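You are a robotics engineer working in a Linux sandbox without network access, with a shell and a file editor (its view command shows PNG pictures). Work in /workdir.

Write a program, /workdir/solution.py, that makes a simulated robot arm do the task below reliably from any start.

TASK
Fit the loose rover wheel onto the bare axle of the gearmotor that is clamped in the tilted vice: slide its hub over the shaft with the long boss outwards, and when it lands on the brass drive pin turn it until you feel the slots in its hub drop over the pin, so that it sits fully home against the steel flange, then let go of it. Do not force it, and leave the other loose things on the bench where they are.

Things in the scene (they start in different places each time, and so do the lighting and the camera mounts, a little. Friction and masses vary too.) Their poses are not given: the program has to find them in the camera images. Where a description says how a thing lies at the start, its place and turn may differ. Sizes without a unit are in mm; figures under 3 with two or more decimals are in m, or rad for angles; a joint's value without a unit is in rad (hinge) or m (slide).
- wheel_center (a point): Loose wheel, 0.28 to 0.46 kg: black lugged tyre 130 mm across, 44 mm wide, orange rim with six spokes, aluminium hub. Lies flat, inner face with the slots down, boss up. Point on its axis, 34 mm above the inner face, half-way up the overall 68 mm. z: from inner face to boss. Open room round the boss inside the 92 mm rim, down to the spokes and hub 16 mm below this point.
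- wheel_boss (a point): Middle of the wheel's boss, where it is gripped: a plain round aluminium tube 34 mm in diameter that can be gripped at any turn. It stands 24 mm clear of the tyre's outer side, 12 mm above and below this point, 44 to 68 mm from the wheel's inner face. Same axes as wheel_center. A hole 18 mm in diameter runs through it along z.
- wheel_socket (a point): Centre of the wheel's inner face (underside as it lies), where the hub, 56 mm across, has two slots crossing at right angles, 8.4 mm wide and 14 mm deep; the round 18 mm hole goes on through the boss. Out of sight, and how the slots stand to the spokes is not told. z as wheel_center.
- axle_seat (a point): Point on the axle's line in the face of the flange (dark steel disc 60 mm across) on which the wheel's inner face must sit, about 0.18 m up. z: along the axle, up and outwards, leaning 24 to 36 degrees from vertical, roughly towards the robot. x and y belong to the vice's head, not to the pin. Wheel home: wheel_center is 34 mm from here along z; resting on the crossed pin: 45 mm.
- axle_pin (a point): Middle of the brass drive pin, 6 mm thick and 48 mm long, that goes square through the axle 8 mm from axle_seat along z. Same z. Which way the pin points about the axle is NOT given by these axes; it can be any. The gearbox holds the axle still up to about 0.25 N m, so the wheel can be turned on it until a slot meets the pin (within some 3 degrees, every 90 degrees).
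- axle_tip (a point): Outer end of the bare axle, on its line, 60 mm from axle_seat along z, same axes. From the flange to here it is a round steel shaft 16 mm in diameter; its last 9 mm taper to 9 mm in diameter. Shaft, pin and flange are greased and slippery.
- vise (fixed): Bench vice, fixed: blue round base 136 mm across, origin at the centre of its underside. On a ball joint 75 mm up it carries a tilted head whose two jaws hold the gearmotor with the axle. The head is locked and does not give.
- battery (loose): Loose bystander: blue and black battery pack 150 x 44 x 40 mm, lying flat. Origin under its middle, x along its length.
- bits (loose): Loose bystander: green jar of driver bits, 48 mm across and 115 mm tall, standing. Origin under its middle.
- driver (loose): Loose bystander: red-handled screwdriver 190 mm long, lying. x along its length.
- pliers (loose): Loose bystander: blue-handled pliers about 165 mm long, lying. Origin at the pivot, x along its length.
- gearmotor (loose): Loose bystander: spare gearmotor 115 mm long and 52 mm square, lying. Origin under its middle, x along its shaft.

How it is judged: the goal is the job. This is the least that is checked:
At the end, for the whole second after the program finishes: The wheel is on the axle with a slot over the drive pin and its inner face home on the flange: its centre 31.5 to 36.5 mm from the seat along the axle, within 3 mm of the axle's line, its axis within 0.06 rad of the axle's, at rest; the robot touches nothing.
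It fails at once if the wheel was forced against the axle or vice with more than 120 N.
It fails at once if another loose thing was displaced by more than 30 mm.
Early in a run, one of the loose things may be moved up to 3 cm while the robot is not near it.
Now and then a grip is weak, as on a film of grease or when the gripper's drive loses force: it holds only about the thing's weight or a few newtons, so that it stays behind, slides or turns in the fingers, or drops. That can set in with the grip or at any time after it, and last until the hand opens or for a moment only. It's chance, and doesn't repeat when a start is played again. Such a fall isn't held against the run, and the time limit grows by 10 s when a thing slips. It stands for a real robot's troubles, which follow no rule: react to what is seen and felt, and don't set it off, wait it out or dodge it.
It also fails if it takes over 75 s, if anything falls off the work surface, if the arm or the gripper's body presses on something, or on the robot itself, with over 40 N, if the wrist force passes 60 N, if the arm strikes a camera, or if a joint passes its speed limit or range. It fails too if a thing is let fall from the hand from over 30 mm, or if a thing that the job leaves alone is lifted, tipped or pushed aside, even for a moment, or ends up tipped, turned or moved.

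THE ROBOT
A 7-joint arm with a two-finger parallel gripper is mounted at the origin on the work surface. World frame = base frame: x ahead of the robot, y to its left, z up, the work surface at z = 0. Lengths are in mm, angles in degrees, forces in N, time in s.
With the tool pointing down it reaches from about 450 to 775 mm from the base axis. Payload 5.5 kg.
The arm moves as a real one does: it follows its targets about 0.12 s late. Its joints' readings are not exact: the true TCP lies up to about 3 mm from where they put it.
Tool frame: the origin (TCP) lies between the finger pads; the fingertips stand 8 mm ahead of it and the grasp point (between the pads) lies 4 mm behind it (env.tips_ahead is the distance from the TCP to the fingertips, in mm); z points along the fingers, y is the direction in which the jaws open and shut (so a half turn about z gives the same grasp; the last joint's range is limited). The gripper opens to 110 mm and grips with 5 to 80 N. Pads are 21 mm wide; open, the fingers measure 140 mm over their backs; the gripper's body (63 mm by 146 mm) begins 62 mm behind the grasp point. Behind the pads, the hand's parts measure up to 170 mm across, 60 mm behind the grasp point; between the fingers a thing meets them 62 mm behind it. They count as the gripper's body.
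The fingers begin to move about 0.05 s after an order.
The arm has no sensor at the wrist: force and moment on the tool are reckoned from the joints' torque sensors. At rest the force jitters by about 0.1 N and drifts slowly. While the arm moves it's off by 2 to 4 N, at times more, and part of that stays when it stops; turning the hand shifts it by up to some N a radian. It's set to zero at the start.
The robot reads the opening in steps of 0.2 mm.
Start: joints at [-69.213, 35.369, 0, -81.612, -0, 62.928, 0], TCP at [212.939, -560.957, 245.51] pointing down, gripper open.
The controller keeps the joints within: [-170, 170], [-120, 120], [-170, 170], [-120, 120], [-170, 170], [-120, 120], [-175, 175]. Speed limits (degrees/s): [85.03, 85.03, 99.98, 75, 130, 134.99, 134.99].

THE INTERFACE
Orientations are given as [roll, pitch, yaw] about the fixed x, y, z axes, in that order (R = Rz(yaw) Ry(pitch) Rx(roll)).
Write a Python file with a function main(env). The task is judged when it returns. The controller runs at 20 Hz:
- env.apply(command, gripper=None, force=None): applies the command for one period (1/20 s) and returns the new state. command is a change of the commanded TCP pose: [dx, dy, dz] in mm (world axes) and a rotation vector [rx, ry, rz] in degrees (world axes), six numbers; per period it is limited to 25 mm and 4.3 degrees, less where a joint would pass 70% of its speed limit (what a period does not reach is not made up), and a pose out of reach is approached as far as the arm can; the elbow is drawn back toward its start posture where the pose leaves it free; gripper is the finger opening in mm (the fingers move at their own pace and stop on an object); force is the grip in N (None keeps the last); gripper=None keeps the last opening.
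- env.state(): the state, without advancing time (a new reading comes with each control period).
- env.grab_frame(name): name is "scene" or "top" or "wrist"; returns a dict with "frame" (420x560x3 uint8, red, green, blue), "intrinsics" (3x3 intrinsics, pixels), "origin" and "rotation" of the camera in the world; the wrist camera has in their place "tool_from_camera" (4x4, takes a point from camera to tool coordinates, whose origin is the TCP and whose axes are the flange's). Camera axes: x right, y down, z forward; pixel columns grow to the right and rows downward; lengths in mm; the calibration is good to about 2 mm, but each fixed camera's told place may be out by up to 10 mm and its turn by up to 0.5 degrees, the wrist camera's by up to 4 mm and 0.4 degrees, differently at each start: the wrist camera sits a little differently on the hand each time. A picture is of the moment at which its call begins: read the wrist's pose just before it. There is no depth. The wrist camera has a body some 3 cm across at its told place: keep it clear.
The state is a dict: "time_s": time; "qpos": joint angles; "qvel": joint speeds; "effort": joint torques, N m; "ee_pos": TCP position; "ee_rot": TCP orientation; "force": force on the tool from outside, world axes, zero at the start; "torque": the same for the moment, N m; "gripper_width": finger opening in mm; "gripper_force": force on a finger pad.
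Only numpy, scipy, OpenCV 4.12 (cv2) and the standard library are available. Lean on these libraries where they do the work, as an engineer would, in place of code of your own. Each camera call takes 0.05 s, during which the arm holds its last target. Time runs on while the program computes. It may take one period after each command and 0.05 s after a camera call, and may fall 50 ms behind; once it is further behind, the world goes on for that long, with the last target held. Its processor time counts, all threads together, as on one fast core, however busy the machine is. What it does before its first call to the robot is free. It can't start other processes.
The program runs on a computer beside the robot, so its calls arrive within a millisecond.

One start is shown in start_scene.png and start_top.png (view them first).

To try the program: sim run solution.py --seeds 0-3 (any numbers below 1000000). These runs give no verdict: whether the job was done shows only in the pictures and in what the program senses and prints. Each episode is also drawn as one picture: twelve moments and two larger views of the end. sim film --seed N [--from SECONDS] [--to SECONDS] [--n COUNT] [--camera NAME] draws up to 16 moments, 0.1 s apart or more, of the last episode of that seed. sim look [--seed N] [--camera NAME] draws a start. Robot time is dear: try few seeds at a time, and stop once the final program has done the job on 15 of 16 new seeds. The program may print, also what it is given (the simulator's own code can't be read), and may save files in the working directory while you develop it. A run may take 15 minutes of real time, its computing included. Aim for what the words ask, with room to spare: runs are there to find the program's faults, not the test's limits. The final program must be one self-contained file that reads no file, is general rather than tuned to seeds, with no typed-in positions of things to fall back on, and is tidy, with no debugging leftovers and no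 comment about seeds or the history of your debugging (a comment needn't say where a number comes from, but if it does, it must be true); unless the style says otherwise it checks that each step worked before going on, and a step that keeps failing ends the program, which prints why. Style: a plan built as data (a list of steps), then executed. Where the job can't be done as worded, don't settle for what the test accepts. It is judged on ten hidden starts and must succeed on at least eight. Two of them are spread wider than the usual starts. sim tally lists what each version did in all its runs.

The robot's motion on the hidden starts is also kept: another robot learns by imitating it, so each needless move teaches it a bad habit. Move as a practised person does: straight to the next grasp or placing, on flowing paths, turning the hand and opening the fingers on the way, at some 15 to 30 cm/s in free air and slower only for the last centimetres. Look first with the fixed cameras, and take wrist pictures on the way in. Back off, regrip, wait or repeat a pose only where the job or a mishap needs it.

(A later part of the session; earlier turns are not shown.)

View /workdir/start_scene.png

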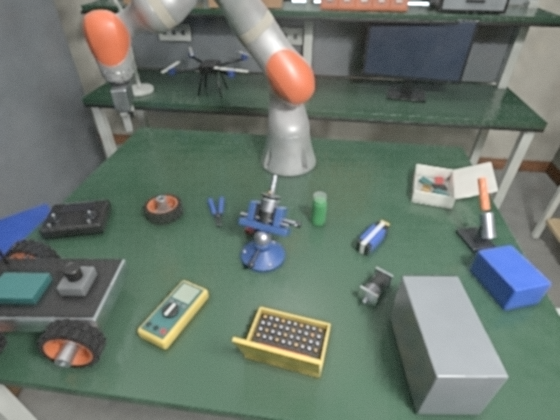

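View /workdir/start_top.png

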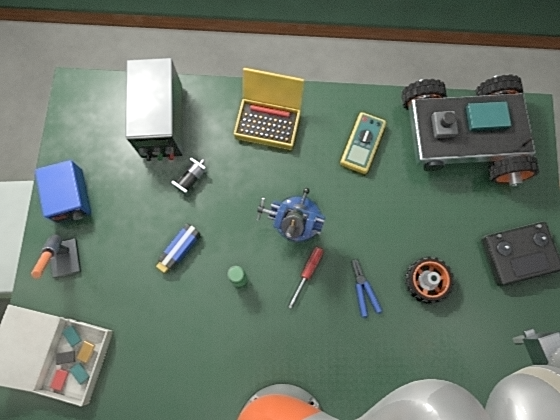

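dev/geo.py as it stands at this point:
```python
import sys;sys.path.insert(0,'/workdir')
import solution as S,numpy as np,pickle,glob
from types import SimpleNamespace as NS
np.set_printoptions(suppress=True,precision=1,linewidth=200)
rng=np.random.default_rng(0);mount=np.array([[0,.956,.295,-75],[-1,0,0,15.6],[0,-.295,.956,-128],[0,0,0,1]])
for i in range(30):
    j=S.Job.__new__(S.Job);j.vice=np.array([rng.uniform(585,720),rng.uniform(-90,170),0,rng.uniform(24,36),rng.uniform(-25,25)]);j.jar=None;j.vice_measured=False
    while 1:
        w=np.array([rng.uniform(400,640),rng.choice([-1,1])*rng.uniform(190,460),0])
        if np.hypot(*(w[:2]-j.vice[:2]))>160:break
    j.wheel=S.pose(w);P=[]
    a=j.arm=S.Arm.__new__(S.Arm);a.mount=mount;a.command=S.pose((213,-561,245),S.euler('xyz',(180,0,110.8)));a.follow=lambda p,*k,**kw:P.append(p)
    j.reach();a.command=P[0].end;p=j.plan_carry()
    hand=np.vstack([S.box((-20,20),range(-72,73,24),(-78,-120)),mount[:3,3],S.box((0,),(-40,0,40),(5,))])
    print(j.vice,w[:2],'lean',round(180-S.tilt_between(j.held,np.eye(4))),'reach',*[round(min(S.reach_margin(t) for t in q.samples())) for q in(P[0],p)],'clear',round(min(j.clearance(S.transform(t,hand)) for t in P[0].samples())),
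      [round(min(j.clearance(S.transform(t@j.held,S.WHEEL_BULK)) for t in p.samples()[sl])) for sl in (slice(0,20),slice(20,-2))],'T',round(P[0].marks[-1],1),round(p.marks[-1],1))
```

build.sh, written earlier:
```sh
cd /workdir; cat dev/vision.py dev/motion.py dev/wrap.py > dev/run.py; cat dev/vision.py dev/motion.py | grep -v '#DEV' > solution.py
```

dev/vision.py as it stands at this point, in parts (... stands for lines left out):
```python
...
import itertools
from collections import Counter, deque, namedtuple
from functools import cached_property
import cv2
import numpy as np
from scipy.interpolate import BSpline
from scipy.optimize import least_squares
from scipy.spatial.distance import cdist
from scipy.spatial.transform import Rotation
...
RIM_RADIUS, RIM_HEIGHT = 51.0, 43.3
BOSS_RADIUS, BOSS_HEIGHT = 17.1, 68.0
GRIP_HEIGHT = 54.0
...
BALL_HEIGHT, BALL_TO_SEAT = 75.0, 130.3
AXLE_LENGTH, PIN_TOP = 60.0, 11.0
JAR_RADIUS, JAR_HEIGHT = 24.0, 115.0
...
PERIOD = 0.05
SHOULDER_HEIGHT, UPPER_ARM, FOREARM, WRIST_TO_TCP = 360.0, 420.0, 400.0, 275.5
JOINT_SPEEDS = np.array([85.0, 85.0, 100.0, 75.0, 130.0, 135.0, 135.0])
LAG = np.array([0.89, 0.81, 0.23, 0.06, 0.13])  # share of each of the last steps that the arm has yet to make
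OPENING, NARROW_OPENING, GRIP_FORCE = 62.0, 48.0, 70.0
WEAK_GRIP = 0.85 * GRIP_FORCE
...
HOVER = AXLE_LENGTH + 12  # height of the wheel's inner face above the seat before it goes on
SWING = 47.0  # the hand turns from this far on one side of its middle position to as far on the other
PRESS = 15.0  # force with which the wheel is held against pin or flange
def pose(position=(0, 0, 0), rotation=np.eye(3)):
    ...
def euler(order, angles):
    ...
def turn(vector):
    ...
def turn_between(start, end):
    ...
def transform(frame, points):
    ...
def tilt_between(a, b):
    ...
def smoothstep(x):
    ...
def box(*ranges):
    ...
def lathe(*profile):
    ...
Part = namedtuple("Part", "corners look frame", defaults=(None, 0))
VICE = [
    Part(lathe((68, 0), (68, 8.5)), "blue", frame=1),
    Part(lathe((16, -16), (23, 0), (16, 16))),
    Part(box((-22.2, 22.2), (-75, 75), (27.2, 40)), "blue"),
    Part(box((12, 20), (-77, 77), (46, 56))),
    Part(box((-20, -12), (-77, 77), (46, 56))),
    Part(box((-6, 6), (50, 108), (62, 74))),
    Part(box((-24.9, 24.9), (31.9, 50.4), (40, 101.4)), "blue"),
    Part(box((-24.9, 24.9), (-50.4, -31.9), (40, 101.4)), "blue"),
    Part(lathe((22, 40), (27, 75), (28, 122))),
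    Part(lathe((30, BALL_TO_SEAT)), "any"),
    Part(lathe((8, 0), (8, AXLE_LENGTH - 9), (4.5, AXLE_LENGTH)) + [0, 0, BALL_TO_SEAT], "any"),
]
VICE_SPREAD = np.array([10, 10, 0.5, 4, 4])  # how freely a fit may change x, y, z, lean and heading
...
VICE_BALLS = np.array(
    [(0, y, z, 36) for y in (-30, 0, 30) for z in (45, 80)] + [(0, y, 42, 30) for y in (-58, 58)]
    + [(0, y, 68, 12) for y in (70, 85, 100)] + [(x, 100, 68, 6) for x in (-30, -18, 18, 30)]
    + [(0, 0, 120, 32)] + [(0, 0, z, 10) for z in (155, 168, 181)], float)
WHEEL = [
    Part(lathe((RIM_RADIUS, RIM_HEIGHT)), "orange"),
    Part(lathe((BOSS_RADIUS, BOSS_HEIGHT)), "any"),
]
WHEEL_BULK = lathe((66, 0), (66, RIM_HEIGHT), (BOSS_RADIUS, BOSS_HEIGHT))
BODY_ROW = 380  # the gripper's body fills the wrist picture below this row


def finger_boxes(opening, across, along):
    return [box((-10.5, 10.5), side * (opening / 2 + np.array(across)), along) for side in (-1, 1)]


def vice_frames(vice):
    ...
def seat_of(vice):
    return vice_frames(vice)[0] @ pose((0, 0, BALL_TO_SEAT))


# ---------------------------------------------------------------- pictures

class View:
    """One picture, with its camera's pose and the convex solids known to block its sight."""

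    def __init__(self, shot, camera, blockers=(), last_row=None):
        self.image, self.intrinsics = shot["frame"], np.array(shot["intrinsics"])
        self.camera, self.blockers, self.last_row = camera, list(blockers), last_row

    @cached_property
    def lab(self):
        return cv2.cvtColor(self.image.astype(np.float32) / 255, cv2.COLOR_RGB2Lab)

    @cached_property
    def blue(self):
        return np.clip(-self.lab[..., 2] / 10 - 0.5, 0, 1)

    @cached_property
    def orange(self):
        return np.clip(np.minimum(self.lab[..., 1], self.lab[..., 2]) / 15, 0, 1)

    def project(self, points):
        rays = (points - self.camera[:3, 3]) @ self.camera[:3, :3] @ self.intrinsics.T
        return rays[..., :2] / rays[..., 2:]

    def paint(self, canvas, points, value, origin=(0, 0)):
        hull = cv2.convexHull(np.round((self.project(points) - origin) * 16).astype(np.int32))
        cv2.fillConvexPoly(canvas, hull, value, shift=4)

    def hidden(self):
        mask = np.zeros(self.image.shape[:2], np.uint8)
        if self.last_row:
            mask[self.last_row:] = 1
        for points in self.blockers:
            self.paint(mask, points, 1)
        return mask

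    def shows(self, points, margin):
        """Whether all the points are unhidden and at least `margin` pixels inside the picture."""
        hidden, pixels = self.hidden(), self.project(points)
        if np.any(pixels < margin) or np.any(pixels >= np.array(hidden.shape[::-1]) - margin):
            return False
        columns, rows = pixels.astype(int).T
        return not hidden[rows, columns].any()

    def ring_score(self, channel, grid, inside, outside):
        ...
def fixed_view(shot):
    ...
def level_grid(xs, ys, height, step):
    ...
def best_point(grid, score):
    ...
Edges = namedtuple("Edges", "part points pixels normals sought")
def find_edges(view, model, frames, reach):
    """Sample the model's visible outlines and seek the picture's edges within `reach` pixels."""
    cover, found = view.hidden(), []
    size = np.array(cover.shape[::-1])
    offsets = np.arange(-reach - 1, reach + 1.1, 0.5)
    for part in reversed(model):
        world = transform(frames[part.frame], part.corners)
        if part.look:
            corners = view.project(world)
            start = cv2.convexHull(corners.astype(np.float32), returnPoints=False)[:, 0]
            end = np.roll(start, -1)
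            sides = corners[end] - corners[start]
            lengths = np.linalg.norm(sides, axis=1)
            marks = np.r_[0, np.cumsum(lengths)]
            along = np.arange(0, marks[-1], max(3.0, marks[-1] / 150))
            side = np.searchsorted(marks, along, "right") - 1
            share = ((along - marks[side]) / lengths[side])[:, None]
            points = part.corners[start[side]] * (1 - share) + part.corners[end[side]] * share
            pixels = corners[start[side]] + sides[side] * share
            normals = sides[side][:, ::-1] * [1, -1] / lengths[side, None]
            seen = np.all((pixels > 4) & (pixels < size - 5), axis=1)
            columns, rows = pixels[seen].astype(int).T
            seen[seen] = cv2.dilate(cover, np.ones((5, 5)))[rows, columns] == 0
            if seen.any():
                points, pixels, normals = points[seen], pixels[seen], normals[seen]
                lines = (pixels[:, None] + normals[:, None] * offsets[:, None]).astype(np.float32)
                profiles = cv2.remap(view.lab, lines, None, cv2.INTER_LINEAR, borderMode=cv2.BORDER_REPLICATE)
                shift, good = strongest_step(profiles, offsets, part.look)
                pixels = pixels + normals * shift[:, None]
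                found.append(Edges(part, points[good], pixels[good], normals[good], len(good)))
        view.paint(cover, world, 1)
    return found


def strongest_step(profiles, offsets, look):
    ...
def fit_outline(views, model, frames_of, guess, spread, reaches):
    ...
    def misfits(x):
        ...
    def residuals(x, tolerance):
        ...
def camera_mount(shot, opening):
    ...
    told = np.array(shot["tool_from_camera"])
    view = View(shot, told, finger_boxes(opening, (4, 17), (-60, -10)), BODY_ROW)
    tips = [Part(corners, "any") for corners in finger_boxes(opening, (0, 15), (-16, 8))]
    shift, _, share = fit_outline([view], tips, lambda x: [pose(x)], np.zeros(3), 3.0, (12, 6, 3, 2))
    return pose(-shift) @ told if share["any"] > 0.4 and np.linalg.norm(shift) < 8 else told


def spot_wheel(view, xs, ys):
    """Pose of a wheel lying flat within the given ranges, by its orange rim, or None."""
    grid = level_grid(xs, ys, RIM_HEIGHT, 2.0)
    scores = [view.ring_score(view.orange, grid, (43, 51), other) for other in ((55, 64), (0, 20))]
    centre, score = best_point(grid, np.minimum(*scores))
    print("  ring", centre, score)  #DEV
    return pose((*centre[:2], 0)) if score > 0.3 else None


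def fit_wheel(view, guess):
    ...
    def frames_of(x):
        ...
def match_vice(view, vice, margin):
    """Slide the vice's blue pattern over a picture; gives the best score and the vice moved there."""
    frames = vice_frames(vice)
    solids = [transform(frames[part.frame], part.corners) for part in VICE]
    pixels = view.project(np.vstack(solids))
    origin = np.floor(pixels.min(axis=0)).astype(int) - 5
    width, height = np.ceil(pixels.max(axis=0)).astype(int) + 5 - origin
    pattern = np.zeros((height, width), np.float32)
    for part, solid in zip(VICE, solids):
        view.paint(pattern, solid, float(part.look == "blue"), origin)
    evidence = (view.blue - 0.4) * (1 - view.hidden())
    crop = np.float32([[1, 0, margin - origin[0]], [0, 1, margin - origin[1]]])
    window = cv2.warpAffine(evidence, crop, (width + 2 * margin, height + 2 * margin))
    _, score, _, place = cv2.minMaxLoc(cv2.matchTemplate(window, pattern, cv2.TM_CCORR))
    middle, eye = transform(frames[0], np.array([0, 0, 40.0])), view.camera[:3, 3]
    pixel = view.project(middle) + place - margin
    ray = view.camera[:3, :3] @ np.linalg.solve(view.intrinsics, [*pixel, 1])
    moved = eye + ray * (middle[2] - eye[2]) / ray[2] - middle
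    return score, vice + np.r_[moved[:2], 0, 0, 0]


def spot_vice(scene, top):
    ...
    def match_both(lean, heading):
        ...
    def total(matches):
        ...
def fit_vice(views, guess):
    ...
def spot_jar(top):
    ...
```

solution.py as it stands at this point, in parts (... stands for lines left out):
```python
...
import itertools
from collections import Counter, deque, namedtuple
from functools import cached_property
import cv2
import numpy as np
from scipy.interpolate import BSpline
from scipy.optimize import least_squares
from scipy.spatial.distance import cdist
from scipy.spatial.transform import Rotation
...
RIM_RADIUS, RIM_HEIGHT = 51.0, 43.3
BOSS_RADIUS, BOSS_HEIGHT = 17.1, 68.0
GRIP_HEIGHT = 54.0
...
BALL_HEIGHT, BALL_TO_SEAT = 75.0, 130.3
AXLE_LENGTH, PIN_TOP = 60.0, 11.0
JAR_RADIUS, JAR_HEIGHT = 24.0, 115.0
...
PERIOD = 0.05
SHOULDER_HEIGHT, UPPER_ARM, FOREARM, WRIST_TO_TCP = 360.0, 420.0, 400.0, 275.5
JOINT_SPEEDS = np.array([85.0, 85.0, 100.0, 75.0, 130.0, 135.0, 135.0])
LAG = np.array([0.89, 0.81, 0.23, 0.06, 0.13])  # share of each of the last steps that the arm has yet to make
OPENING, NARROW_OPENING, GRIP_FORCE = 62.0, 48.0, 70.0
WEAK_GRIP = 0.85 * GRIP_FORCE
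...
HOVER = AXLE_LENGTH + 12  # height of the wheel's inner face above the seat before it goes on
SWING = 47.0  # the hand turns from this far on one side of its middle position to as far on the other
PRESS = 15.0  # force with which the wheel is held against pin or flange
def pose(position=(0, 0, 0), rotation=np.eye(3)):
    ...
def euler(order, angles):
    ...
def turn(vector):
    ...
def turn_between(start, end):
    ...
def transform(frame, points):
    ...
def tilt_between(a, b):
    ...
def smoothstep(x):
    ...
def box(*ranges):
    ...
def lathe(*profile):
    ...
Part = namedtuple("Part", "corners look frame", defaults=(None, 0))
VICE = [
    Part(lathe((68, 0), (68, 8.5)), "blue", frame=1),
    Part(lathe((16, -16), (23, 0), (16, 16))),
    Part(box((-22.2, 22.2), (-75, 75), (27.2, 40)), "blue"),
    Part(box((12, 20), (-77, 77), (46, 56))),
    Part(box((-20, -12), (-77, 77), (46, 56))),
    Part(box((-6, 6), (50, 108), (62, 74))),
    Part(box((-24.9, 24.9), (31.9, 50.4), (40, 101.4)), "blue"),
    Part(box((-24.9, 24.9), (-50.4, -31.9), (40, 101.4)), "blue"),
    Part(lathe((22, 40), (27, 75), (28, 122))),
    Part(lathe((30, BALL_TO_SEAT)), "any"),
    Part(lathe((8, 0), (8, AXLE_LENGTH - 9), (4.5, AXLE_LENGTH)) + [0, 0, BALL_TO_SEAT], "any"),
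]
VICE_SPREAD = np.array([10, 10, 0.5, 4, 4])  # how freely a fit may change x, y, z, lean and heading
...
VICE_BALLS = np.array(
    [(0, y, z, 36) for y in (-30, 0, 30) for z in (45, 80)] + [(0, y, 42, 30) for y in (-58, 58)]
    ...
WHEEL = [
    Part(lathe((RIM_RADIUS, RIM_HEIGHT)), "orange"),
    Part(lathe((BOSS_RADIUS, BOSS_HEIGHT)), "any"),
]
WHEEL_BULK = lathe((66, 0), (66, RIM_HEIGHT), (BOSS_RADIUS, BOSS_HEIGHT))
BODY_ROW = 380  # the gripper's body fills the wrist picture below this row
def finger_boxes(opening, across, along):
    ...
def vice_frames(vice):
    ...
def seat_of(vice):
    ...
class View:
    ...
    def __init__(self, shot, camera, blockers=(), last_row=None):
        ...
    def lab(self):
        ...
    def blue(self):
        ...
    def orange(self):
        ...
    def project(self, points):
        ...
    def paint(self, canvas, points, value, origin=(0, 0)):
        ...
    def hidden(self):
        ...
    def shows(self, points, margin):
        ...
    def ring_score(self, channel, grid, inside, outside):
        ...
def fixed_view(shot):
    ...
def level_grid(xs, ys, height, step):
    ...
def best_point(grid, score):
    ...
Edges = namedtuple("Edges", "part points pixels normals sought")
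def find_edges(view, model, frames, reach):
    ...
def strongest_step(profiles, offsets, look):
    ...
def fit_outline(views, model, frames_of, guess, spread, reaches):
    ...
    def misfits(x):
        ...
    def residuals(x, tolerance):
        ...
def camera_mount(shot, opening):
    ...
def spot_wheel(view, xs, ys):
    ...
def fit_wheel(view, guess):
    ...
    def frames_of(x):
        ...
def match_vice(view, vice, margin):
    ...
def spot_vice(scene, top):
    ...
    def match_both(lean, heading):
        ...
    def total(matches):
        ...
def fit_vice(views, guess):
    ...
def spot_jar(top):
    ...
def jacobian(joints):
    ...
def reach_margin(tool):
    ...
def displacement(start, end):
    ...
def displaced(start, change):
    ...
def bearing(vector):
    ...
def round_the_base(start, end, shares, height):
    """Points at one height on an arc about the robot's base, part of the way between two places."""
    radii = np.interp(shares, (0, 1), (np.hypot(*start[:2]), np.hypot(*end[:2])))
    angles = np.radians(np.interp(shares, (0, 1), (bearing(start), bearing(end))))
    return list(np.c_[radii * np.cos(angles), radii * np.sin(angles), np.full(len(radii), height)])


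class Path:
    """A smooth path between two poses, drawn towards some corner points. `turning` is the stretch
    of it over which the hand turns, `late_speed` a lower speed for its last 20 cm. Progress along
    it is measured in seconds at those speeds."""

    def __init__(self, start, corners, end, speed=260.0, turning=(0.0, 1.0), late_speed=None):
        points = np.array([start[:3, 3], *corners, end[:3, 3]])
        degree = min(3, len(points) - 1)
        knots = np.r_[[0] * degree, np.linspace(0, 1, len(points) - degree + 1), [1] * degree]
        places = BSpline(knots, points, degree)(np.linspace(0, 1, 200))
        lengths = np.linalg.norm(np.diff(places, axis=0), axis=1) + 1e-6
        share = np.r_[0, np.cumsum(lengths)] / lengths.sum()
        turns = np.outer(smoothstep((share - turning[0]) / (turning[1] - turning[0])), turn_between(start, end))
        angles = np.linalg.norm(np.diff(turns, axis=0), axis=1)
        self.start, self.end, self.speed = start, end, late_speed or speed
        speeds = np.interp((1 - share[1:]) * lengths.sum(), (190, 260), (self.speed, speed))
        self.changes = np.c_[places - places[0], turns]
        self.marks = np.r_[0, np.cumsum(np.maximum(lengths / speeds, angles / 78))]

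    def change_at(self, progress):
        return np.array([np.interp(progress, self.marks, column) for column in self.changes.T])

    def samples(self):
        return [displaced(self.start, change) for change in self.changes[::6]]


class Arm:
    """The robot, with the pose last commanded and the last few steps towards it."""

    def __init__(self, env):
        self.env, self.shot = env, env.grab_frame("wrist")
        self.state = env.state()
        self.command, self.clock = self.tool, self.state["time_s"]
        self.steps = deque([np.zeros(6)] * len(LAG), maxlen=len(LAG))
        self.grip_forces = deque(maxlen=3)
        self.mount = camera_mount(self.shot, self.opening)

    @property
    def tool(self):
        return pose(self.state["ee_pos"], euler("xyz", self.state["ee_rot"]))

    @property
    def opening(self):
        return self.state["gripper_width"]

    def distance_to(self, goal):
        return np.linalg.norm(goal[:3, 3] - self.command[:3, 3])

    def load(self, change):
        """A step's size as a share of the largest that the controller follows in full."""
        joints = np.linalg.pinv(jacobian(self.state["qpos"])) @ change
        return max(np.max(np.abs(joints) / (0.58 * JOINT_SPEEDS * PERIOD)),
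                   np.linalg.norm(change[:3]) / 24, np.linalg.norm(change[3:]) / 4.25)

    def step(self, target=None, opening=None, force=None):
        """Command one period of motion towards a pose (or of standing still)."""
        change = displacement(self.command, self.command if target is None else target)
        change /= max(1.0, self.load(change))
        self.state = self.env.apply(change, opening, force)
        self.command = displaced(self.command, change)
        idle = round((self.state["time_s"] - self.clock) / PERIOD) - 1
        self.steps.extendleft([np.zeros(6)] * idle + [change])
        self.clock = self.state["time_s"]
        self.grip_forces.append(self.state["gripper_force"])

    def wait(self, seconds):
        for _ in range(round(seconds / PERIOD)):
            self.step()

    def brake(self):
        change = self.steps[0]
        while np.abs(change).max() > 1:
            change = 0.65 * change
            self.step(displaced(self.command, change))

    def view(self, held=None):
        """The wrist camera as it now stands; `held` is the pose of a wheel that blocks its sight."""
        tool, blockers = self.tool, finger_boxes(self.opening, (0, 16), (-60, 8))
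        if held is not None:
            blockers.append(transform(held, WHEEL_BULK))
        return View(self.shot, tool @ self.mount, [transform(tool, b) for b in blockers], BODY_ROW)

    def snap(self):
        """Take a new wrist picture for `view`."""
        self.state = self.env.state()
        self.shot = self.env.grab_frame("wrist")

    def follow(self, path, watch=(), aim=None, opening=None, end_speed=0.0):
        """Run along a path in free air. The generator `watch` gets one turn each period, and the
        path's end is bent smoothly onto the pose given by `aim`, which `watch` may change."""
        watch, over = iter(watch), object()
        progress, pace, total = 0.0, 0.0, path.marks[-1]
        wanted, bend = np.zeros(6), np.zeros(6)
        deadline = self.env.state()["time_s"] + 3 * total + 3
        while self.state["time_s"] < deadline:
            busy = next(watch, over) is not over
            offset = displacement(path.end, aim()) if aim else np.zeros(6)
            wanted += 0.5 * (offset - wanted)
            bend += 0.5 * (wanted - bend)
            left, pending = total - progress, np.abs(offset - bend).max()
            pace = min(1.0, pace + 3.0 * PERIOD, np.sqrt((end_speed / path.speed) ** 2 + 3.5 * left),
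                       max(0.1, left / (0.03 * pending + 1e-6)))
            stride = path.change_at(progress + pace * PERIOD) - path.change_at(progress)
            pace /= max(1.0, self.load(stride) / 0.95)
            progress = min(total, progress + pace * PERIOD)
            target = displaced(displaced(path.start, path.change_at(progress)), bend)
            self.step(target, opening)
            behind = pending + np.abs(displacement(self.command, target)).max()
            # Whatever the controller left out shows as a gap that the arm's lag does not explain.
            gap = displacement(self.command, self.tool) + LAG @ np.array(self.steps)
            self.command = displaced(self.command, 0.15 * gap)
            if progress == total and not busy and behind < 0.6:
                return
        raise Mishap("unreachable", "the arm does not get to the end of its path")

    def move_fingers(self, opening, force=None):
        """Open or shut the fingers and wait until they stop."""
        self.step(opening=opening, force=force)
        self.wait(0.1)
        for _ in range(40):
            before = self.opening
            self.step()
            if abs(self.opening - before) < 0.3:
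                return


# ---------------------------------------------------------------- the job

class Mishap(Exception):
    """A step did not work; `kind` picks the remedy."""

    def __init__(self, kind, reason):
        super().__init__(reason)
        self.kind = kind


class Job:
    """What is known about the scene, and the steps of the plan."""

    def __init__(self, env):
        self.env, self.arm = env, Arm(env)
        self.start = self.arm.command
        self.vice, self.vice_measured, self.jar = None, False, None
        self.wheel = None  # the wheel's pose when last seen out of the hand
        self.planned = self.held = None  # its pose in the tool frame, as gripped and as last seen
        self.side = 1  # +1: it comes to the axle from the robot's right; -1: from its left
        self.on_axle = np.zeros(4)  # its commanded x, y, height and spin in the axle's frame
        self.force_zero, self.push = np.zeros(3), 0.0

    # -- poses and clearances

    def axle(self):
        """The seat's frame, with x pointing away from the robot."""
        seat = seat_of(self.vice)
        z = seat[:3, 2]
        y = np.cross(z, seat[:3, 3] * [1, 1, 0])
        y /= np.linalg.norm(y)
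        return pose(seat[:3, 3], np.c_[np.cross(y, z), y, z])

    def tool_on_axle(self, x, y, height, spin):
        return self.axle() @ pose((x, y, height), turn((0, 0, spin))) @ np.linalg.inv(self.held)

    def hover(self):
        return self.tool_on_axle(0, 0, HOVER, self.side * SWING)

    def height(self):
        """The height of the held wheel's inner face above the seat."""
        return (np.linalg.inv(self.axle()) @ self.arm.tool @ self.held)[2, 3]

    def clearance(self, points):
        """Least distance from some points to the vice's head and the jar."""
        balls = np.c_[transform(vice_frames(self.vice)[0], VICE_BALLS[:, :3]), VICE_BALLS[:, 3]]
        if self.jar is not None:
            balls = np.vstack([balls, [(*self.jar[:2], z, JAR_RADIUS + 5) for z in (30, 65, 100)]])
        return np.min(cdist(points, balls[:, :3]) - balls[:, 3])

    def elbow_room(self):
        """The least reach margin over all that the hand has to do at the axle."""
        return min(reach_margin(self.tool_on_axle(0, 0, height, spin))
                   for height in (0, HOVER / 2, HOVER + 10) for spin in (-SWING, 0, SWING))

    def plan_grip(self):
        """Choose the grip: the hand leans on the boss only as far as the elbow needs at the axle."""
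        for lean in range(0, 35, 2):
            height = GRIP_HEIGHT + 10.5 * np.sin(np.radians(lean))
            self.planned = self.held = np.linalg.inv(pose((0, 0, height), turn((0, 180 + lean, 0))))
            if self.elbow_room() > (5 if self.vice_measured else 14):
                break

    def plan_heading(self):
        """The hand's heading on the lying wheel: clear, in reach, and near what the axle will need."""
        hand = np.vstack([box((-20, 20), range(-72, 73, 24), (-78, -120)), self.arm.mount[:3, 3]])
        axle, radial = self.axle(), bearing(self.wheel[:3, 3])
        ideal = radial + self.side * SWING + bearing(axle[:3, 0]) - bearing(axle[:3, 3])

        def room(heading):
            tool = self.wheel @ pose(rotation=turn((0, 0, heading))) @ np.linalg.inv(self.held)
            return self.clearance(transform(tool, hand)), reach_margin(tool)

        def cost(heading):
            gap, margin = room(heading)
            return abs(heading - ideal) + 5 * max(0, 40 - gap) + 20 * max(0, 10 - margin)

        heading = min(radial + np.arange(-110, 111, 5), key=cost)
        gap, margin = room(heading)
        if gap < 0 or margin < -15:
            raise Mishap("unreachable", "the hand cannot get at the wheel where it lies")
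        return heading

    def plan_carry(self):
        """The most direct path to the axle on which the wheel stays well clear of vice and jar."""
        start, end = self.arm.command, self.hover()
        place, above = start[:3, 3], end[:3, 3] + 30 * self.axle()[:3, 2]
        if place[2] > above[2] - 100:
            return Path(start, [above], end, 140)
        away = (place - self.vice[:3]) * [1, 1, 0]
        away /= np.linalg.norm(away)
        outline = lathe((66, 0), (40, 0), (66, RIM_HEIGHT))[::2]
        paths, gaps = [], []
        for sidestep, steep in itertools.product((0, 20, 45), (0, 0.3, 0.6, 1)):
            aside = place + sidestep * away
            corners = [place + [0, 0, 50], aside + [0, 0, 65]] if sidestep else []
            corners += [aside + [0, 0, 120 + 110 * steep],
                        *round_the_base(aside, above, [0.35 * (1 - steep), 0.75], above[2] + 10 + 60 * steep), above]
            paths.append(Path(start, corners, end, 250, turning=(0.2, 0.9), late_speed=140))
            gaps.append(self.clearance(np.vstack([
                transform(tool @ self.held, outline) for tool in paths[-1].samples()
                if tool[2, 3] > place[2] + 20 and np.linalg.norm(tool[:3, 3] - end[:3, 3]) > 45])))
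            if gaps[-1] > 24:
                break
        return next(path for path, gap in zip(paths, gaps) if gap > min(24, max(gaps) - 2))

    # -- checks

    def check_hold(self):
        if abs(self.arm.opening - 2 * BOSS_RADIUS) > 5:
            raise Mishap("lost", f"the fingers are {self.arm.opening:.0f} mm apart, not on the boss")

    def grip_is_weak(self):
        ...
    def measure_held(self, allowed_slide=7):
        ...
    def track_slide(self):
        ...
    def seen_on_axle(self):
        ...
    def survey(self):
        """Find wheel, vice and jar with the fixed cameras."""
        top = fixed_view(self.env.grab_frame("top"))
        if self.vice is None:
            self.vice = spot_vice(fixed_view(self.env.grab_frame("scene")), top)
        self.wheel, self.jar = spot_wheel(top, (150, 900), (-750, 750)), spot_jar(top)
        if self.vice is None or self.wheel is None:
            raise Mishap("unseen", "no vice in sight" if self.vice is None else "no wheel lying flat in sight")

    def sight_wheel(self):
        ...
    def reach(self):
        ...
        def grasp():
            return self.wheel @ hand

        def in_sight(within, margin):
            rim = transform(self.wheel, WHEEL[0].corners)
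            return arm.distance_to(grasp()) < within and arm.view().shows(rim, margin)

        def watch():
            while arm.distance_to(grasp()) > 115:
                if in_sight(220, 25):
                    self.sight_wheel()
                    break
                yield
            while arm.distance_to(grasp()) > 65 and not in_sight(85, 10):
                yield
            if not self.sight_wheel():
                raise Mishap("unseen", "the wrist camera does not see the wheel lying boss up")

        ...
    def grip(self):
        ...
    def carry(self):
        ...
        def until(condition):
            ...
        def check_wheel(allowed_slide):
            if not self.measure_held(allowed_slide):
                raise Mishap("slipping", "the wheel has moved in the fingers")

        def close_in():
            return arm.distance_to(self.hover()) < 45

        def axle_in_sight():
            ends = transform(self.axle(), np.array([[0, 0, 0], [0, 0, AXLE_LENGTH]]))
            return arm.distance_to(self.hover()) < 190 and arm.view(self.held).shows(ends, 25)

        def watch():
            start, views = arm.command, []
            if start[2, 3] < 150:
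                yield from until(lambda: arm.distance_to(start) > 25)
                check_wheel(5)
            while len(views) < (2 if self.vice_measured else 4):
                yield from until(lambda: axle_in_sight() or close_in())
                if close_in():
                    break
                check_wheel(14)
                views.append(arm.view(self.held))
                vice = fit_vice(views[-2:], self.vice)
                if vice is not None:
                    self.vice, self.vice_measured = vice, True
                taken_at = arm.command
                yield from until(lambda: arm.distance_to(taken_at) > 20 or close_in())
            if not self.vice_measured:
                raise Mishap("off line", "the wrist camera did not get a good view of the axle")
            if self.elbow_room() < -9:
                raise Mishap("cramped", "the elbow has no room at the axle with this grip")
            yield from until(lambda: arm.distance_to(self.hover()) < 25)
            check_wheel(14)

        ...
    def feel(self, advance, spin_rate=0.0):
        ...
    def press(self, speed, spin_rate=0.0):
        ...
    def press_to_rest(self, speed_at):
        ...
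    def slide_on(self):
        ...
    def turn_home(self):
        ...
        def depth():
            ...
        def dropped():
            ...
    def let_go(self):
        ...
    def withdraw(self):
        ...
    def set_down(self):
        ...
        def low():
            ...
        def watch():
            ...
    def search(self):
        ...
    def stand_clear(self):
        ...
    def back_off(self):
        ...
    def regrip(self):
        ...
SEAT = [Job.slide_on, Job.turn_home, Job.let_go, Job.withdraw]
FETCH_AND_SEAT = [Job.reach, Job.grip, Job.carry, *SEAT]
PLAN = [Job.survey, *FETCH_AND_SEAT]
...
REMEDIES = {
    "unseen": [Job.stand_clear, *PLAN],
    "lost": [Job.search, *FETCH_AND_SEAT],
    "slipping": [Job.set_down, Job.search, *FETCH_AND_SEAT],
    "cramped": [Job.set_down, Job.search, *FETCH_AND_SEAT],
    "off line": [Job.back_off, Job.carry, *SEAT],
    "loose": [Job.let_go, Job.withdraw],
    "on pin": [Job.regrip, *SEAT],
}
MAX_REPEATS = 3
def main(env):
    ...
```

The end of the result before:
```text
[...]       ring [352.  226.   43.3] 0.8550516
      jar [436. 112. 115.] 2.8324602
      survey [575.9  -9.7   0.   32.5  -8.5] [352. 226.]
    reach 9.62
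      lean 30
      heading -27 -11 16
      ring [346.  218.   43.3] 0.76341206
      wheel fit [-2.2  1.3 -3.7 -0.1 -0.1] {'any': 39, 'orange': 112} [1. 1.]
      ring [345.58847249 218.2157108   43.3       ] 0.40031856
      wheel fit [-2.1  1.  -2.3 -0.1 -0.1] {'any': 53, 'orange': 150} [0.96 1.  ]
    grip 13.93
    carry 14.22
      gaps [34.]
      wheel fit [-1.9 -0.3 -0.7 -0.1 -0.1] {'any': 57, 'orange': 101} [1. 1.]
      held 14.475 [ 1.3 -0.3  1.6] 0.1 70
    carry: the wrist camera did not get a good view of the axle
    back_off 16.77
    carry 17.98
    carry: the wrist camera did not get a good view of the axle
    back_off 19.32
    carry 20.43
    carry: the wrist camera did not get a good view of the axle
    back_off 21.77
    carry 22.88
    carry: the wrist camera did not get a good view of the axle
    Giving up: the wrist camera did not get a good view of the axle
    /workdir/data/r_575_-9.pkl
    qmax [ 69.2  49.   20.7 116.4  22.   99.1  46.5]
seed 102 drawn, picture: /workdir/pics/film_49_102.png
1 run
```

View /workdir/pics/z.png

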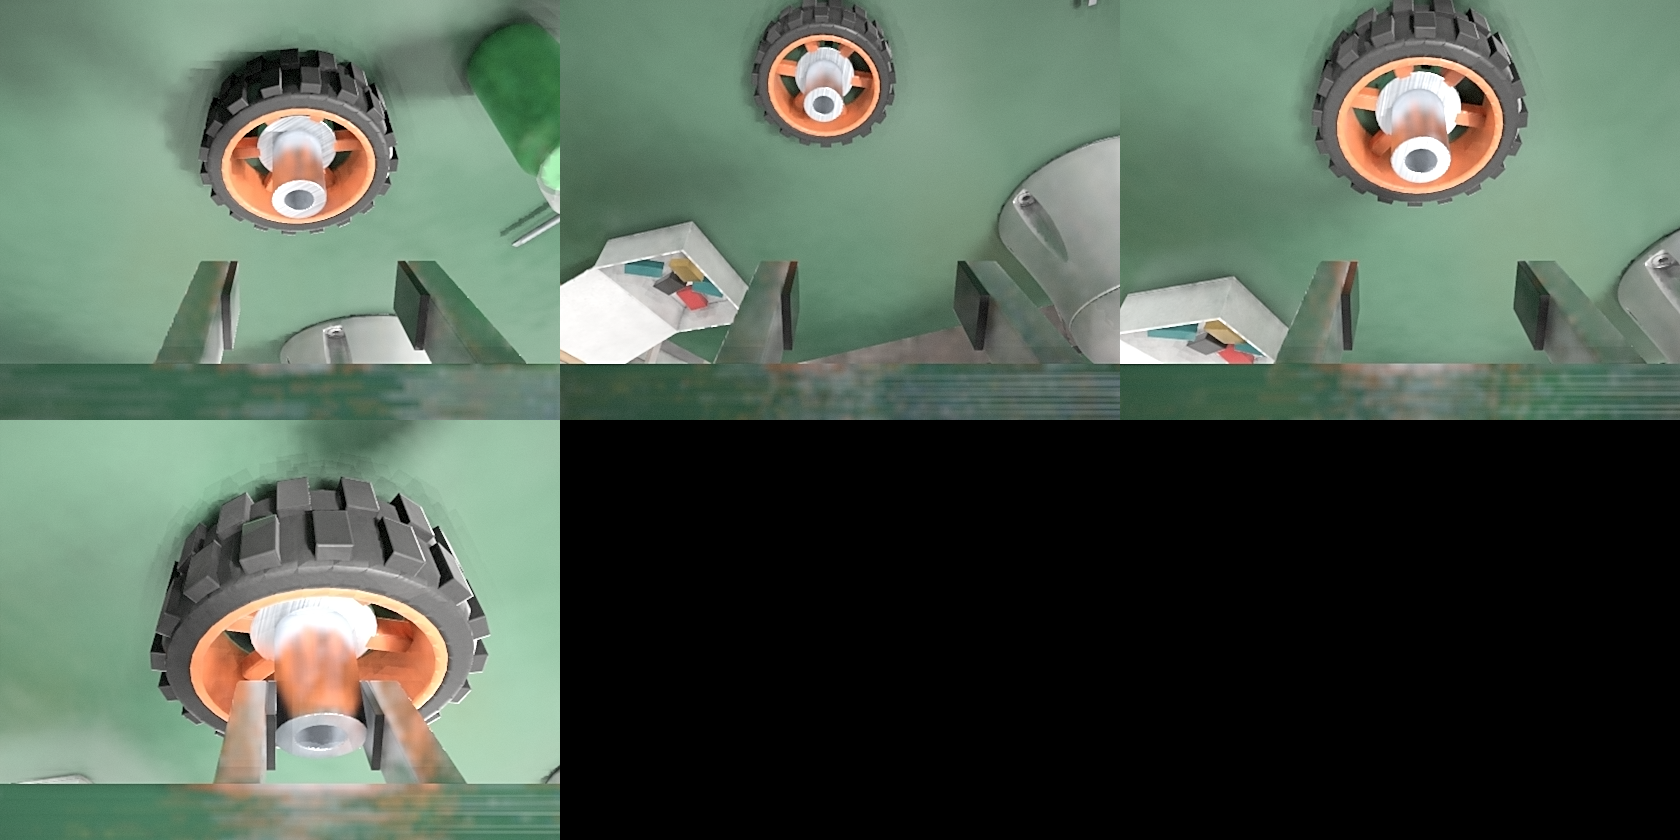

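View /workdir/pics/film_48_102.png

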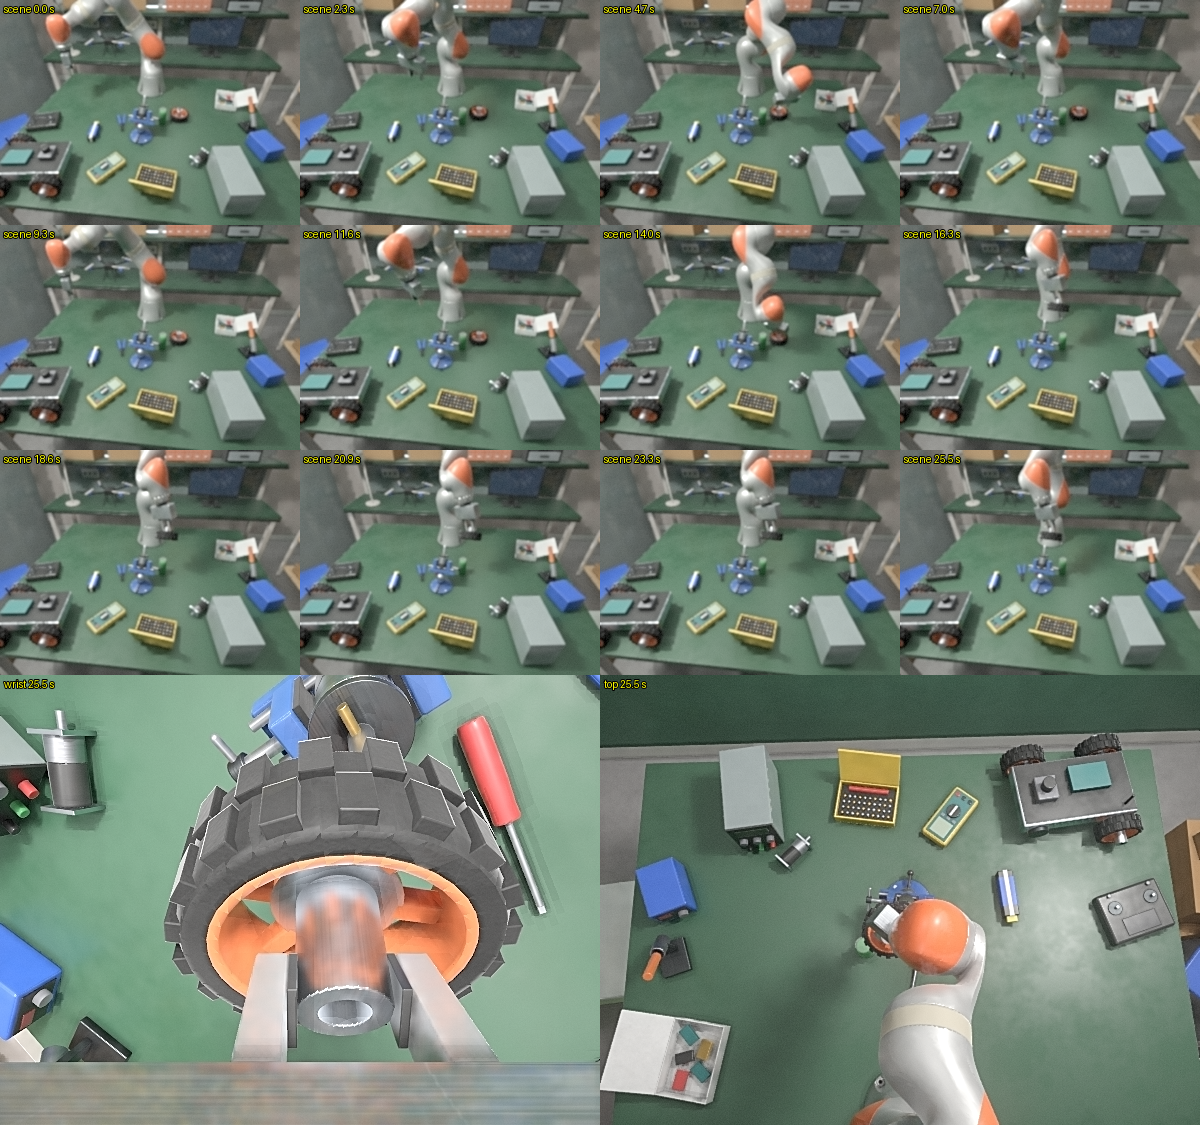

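```bash
cd /workdir; python3 - <<'E'
def rep(a,b):
    global s
    assert a in s,a
    s=s.replace(a,b)
s=open('dev/vision.py').read()
rep("BODY_ROW = 380","BODY_ROW = 360")
rep("    def hidden(self):\n","    @cached_property\n    def hidden(self):\n")
rep("cover, found = view.hidden(), []","cover, found = view.hidden.copy(), []")
rep("view.hidden())","view.hidden)")
rep('''        hidden, pixels = self.hidden(), self.project(points)
        if np.any(pixels < margin) or np.any(pixels >= np.array(hidden.shape[::-1]) - margin):''','''        pixels = self.project(points)
        if np.any(pixels < margin) or np.any(pixels >= np.array(self.hidden.shape[::-1]) - margin):''')
rep("not hidden[rows","not self.hidden[rows")
rep('''def spot_wheel(view, xs, ys):
    """Pose of a wheel lying flat within the given ranges, by its orange rim, or None."""''','''def spot_wheel(view, xs, ys, from_above=False):
    """Pose of a wheel lying flat within the given ranges, by its orange rim, or None. Seen from
    above, its middle must also be plain, which tells it from the robot's orange joints."""''')
rep('''    scores = [view.ring_score(view.orange, grid, (43, 51), other) for other in ((55, 64), (0, 20))]
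    centre, score = best_point(grid, np.minimum(*scores))
''','''    score = view.ring_score(view.orange, grid, (43, 51), (55, 64))
    if from_above:
        score = np.minimum(score, view.ring_score(view.orange, grid, (43, 51), (0, 20)))
    centre, score = best_point(grid, score)
''')
open('dev/vision.py','w').write(s)
s=open('dev/motion.py').read()
rep("spot_wheel(top, (150, 900), (-750, 750)), spot_jar(top)","spot_wheel(top, (150, 900), (-750, 750), from_above=True), spot_jar(top)")
rep("self.changes[::6]","self.changes[::4]")
i=s.index("    def plan_carry");j=s.index("    # -- checks")
s=s[:i]+'''    def sees_axle(self, view, tool):
        """Whether the camera of the present `view` would see the axle past the wheel from a tool pose."""
        ends = transform(self.arm.tool @ np.linalg.inv(tool) @ self.axle(), np.array([[0, 0, 0], [0, 0, AXLE_LENGTH]]))
        return 45 < np.linalg.norm(tool[:3, 3] - self.hover()[:3, 3]) < 230 and view.shows(ends, 25)

    def plan_carry(self):
        """The most direct path to the axle that keeps the wheel clear of vice and jar, and from
        which the wrist camera sees the axle."""
        start, end, view = self.arm.command, self.hover(), self.arm.view(self.held)
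        place, above = start[:3, 3], end[:3, 3] + 30 * self.axle()[:3, 2]
        away, outward = (level / np.linalg.norm(level) for level in (np.r_[(place - self.vice[:3])[:2], 0],
                                                                     np.r_[above[:2], 0]))
        outline = lathe((66, 0), (40, 0), (66, RIM_HEIGHT))[::3]

        def path_for(sidestep, steep, bulge):
            aside = place + sidestep * away
            corners = [place + [0, 0, 50], aside + [0, 0, 65]] if sidestep else []
            if place[2] < 150:
                corners.append(aside + [0, 0, 120 + 110 * steep])
            cruise = round_the_base(aside, above, [0.35 * (1 - steep), 0.75], above[2] + 10 + 60 * steep)
            corners += [cruise[0] + bulge * outward, cruise[1] + 0.7 * bulge * outward, above]
            return Path(start, corners, end, 250, turning=(0.2, 0.9), late_speed=140)

        def shortfall(path):
            tools = path.samples()
            sweep = [transform(tool @ self.held, outline) for tool in tools
                     if tool[2, 3] > 75 and np.linalg.norm(tool[:3, 3] - end[:3, 3]) > 45]
            in_sight = sum(np.linalg.norm(b[:3, 3] - a[:3, 3]) for a, b in zip(tools, tools[1:])
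                           if self.sees_axle(view, a))
            print("   cand", round(self.clearance(np.vstack(sweep))), round(in_sight), round(path.marks[-1], 1))  #DEV
            return 3 * max(0, 24 - self.clearance(np.vstack(sweep))) + max(0, 35 - in_sight)

        shapes = sorted(itertools.product((0, 20, 45), (0, 0.5, 1), (0, 50, 100, 150)),
                        key=lambda shape: np.dot(shape, (2, 80, 1)))
        tried = []
        for shape in shapes:
            path = path_for(*shape)
            tried.append((shortfall(path), path))
            if tried[-1][0] == 0:
                break
        print("  shape", shape, len(tried), min(t[0] for t in tried))  #DEV
        return min(tried, key=lambda trial: trial[0] + 5 * trial[1].marks[-1] * (trial[0] > 0))[1]

'''+s[j:]
i=s.index("        def axle_in_sight");j=s.index("        def watch():\n            start, views")
s=s[:i]+s[j:]
rep("lambda: axle_in_sight() or close_in()","lambda: self.sees_axle(arm.view(self.held), arm.tool) or close_in()")
open('dev/motion.py','w').write(s)
E
sh dev/build.sh; cat > dev/geo.py <<'E'
import run as S,numpy as np,io,contextlib,time
np.set_printoptions(suppress=True,precision=1,linewidth=200)
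rng=np.random.default_rng(0);mount=np.array([[0,.956,.295,-75],[-1,0,0,15.6],[0,-.295,.956,-128],[0,0,0,1]])
def setp(a,T): a.command=T;a.state=dict(ee_pos=T[:3,3],ee_rot=S.Rotation.from_matrix(T[:3,:3]).as_euler('xyz',degrees=True),gripper_width=33)
for i in range(50):
    j=S.Job.__new__(S.Job);j.vice=np.array([rng.uniform(570,700 if i%2 else 620),rng.uniform(-110,170),0,rng.uniform(24 if i%2 else 31,36),rng.uniform(-25,25)]);j.jar=None;j.vice_measured=False
    while 1:
        w=np.array([rng.uniform(350,640),rng.choice([-1,1])*rng.uniform(190,460),0])
        if np.hypot(*(w[:2]-j.vice[:2]))>165 and 420<np.hypot(*w[:2])<750:break
    j.wheel=S.pose(w);P=[]
    a=j.arm=S.Arm.__new__(S.Arm);a.mount=mount;setp(a,S.pose((213,-561,245),S.euler('xyz',(180,0,110.8))));a.follow=lambda p,*k,**kw:P.append(p)
    a.shot=dict(frame=np.zeros((420,560,3),'u1'),intrinsics=[[397.7,0,278],[0,397.7,210],[0,0,1]])
    b=io.StringIO()
    with contextlib.redirect_stdout(b):
        j.reach();setp(a,P[0].end);t=time.process_time();p=j.plan_carry();t=time.process_time()-t
        L=b.getvalue().splitlines();setp(a,j.hover());j.height=lambda:99;j.back_off();setp(a,P[-1].end);q=j.plan_carry()
    print(j.vice,w[:2],L[0],'room',round(j.elbow_room()),'reach',*[round(min(S.reach_margin(t) for t in q.samples())) for q in(P[0],p,q)],L[-2],L[-1],round(t,2),'| retry',b.getvalue().splitlines()[-1])
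E
cd dev; python3 geo.py
```

```text
[601.8 -34.5   0.   31.2 -24.2] [585.8 353.8]   lean 14 room 19 reach 50 19 19    cand 41 40 2.8   shape (0, 0, 0) 1 0 0.06 | retry   shape (0, 0, 0) 1 0
[664.8  42.2   0.   35.2  15.8] [350.8 421.5]   lean 12 room 15 reach 162 9 13    cand 36 39 3.1   shape (0, 0, 0) 1 0 0.05 | retry   shape (0, 0, 0) 1 0
[571.7  94.3   0.   31.9  18.2] [ 507.  -304.1]   lean 28 room 21 reach 98 21 21    cand 32 62 2.9   shape (0, 0, 50) 4 0 0.22 | retry   shape (0, 0, 50) 4 0
[573.7 -75.2   0.   32.    7.4] [ 528.5 -293.6]   lean 26 room 18 reach 85 19 19    cand 31 68 2.4   shape (0, 0, 0) 1 0 0.06 | retry   shape (0, 0, 50) 4 0
[619.9 164.6   0.   34.4   7.5] [ 559.2 -331.8]   lean 18 room 15 reach 82 20 19    cand 31 51 3.3   shape (0, 0, 0) 1 0 0.06 | retry   shape (0, 0.5, 0) 2 0
[610.3  26.    0.   34.7  21.7] [453.8 276.9]   lean 22 room 20 reach 170 35 20    cand 32 45 2.9   shape (0, 0.5, 50) 7 0 0.4 | retry   shape (0, 0.5, 50) 7 0
[599.7 -15.4   0.   33.   19.5] [415.9 358.3]   lean 18 room 15 reach 173 28 20    cand 31 55 3.4   shape (0, 0.5, 50) 7 0 0.41 | retry   shape (0, 0.5, 50) 7 0
[580.9 123.1   0.   33.4 -13. ] [ 604.2 -280.8]   lean 18 room 18 reach 72 32 20    cand 28 71 3.5   shape (0, 0.5, 0) 2 0 0.11 | retry   shape (0, 0.5, 0) 2 0
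[577.5  16.1   0.   35.  -13.5] [ 365.1 -299.2]   lean 34 room 21 reach 158 40 12    cand 28 49 3.2   shape (0, 0.5, 100) 15 0 0.77 | retry   shape (0, 0.5, 100) 15 0
[595.8 -84.6   0.   31.  -10.1] [544.9 444.4]   lean 20 room 17 reach 15 18 18    cand 33 43 3.4   shape (0, 0, 0) 1 0 0.06 | retry   shape (0, 0, 50) 4 0
[588.3 -80.5   0.   34.1  21.4] [ 477.7 -447.7]   lean 14 room 14 reach 79 14 14    cand 44 74 2.7   shape (0, 0, 0) 1 0 0.06 | retry   shape (0, 0, 0) 1 0
[635.    9.1   0.   31.4  24.8] [ 625.2 -394.6]   lean 2 room 16 reach 48 16 16    cand 40 76 2.9   shape (0, 0, 0) 1 0 0.06 | retry   shape (0, 0, 0) 1 0
[594.9  38.2   0.   34.9  -4.3] [ 563. -382.]   lean 30 room 15 reach 11 16 7    cand 34 43 3.4   shape (0, 0.5, 0) 2 0 0.12 | retry   shape (0, 0.5, 50) 7 0
[691.2 -77.8   0.   32.7  21.4] [393.1 430.3]   lean 0 room 66 reach 157 47 59    cand 28 50 3.7   shape (0, 0, 0) 1 0 0.06 | retry   shape (0, 0, 0) 1 0
[611.1  24.4   0.   32.2  15.1] [617.8 261.9]   lean 18 room 16 reach 56 24 21    cand 36 46 2.9   shape (0, 0.5, 0) 2 0 0.11 | retry   shape (0, 0.5, 0) 2 0
[640.1  14.    0.   35.2 -23. ] [ 562.3 -197.7]   lean 10 room 17 reach 167 26 11    cand 37 94 2.8   shape (0, 0.5, 0) 2 0 0.14 | retry   shape (0, 0, 0) 1 0
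[ 606.  -105.5    0.    34.8    0.6] [619.4 207.8]   lean 26 room 21 reach 47 31 17    cand 36 39 3.1   shape (0, 0.5, 0) 2 0 0.13 | retry   shape (0, 0.5, 50) 7 0
[679.4 -91.3   0.   28.1  -3.5] [ 630.2 -259.9]   lean 0 room 50 reach 113 51 50    cand 29 76 2.4   shape (20, 0, 0) 3 0 0.2 | retry   shape (0, 0, 0) 1 0
[582.1 138.7   0.   32.1 -18.8] [433.6 348.3]   lean 6 room 18 reach 157 18 18    cand 51 42 2.2   shape (0, 0, 0) 1 0 0.07 | retry   shape (0, 0, 0) 1 0
[642.  116.7   0.   30.7 -10.6] [ 469.7 -359.2]   lean 0 room 22 reach 169 19 21    cand 30 66 3.4   shape (0, 0, 0) 1 0 0.06 | retry   shape (0, 0, 0) 1 0
[618.   -6.6   0.   33.8   4.7] [596.  229.3]   lean 24 room 21 reach 67 27 19    cand 40 42 2.8   shape (0, 0.5, 0) 2 0 0.11 | retry   shape (0, 0, 50) 4 0
[622.8 144.8   0.   24.5  16.1] [455.9 211.2]   lean 0 room 42 reach 80 39 42    cand 29 52 2.3   shape (20, 0, 0) 3 0 0.17 | retry   shape (0, 0, 0) 1 0
[602.6 -33.3   0.   34.5  22.2] [ 386.8 -206.1]   lean 18 room 19 reach 90 20 19    cand 56 35 2.4   shape (0, 0.5, 50) 7 0 0.46 | retry   shape (0, 0, 0) 1 0
[619.5  10.3   0.   29.9  23.8] [575.  273.4]   lean 4 room 17 reach 134 20 17    cand 38 48 3.0   shape (0, 0.5, 0) 2 0 0.12 | retry   shape (0, 0, 0) 1 0
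[583.5 131.7   0.   35.4   0.5] [449.8 275.3]   lean 30 room 17 reach 153 17 18    cand 29 37 2.4   shape (45, 0, 0) 9 0 0.54 | retry   shape (0, 0.5, 50) 7 0
[593.8 136.4   0.   33.7   8.4] [391.  370.9]   lean 26 room 21 reach 149 22 21    cand 30 40 2.6   shape (0, 0, 50) 4 0 0.25 | retry   shape (0, 0, 50) 4 0
[605.7 -63.2   0.   33.   20.5] [512.8 242.4]   lean 12 room 20 reach 169 30 16    cand 38 50 3.1   shape (0, 0.5, 0) 2 0 0.11 | retry   shape (0, 0, 0) 1 0
[638.4  36.6   0.   25.1  24.1] [515.7 191.7]   lean 0 room 56 reach 128 57 57    cand 33 68 2.7   shape (20, 0.5, 0) 6 0 0.35 | retry   shape (0, 0, 0) 1 0
[608.6 163.9   0.   33.9  -9. ] [ 404.4 -242.7]   lean 10 room 17 reach 80 1 12    cand 33 39 3.1   shape (0, 0, 0) 1 0 0.06 | retry   shape (0, 0, 0) 1 0
[645.1  58.6   0.   35.5 -21.4] [495.  390.9]   lean 6 room 17 reach 132 18 17    cand 47 46 2.5   shape (0, 0, 0) 1 0 0.06 | retry   shape (0, 0, 0) 1 0
[578.9  -1.3   0.   31.3  11.3] [ 375.5 -425.9]   lean 26 room 20 reach 122 21 21    cand 37 65 3.1   shape (0, 0, 50) 4 0 0.23 | retry   shape (0, 0, 50) 4 0
[631.4 145.5   0.   33.2  20.8] [ 386.9 -209.9]   lean 14 room 19 reach 69 15 18    cand 54 35 3.0   shape (0, 0.5, 0) 2 0 0.12 | retry   shape (0, 0, 0) 1 0
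[573.5 133.3   0.   34.2  -0.2] [ 397.4 -275.9]   lean 30 room 21 reach 156 35 14    cand 30 43 3.4   shape (0, 0.5, 100) 15 0 0.89 | retry   shape (0, 0.5, 50) 7 0
[662.4  18.9   0.   30.1  14.5] [376.9 346.3]   lean 0 room 20 reach 90 13 20    cand 40 55 3.0   shape (0, 0, 0) 1 0 0.06 | retry   shape (0, 0, 0) 1 0
[579.9 116.3   0.   33.4  24.4] [ 403.1 -406.2]   lean 26 room 15 reach 117 16 16    cand 38 40 3.3   shape (0, 0, 50) 4 0 0.24 | retry   shape (0, 0, 50) 4 0
[632.6 117.8   0.   31.2   7.8] [ 592.1 -277.9]   lean 10 room 16 reach 106 18 17    cand 34 89 2.9   shape (0, 0, 0) 1 0 0.06 | retry   shape (0, 0, 0) 1 0
[619.7 108.7   0.   33.4  -3.9] [ 604.5 -213.4]   lean 16 room 15 reach 104 23 13    cand 38 82 3.1   shape (0, 0.5, 0) 2 0 0.14 | retry   shape (0, 0, 0) 1 0
[662.1 111.    0.   33.6  -8.9] [581.  287.8]   lean 2 room 16 reach 132 16 16    cand 27 40 2.6   shape (45, 0.5, 0) 14 0 0.8 | retry   shape (0, 0, 0) 1 0
[590.9  41.6   0.   31.6  -4.7] [ 350.1 -391. ]   lean 24 room 20 reach 174 27 21    cand 30 39 3.2   shape (0, 0, 50) 4 0 0.26 | retry   shape (0, 0.5, 50) 7 0
[680.7 -71.1   0.   32.4  16.1] [ 634.7 -304.5]   lean 0 room 40 reach 91 41 41    cand 38 66 2.4   shape (0, 0, 0) 1 0 0.06 | retry   shape (0, 0, 0) 1 0
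[619.  162.7   0.   33.5  12.7] [ 600.5 -269.4]   lean 18 room 20 reach 74 22 20    cand 33 64 3.0   shape (0, 0, 0) 1 0 0.06 | retry   shape (0, 0, 0) 1 0
[669.8  49.8   0.   25.1  -5.4] [371.4 318.6]   lean 0 room 70 reach 67 65 70    cand 50 61 2.8   shape (0, 0, 0) 1 0 0.06 | retry   shape (0, 0, 0) 1 0
[591.4   8.6   0.   33.9 -18.9] [ 620.8 -412.4]   lean 24 room 17 reach 10 12 17    cand 24 62 3.6   shape (0, 0.5, 0) 2 0 0.13 | retry   shape (0, 0.5, 50) 7 0
[686.6  53.3   0.   24.5  10.6] [515. 413.]   lean 0 room 88 reach 127 88 88    cand 39 71 3.0   shape (0, 0, 0) 1 0 0.09 | retry   shape (0, 0, 0) 1 0
[596.6 117.7   0.   36.   -7.5] [ 399.6 -393.3]   lean 26 room 19 reach 149 38 16    cand 32 39 4.1   shape (0, 1, 100) 21 0 1.19 | retry   shape (0, 0.5, 50) 7 0
[627.1  54.7   0.   25.5  11.3] [ 431.2 -241.5]   lean 0 room 25 reach 72 25 25    cand 47 68 2.7   shape (0, 0, 0) 1 0 0.06 | retry   shape (0, 0, 0) 1 0
[613.1  48.    0.   33.4  19.9] [ 374.9 -278.6]   lean 20 room 19 reach 123 20 19    cand 44 40 2.7   shape (0, 0, 50) 4 0 0.24 | retry   shape (0, 0.5, 0) 2 0
[592.8  78.9   0.   28.4  -8.5] [623.7 243.8]   lean 10 room 16 reach 68 17 16    cand 29 0 3.6   shape (45, 1, 150) 36 1.1114785149894004 2.41 | retry   shape (0, 0, 0) 1 0
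[ 595.6 -103.3    0.    31.8   19.2] [511.7 193.3]   lean 6 room 15 reach 143 20 10    cand 39 70 3.1   shape (0, 0.5, 0) 2 0 0.12 | retry   shape (0, 0, 0) 1 0
[662.7  90.7   0.   31.8   5.6] [371.4 345.1]   lean 6 room 20 reach 106 16 20    cand 46 43 2.7   shape (0, 0, 0) 1 0 0.06 | retry   shape (0, 0, 0) 1 0
```

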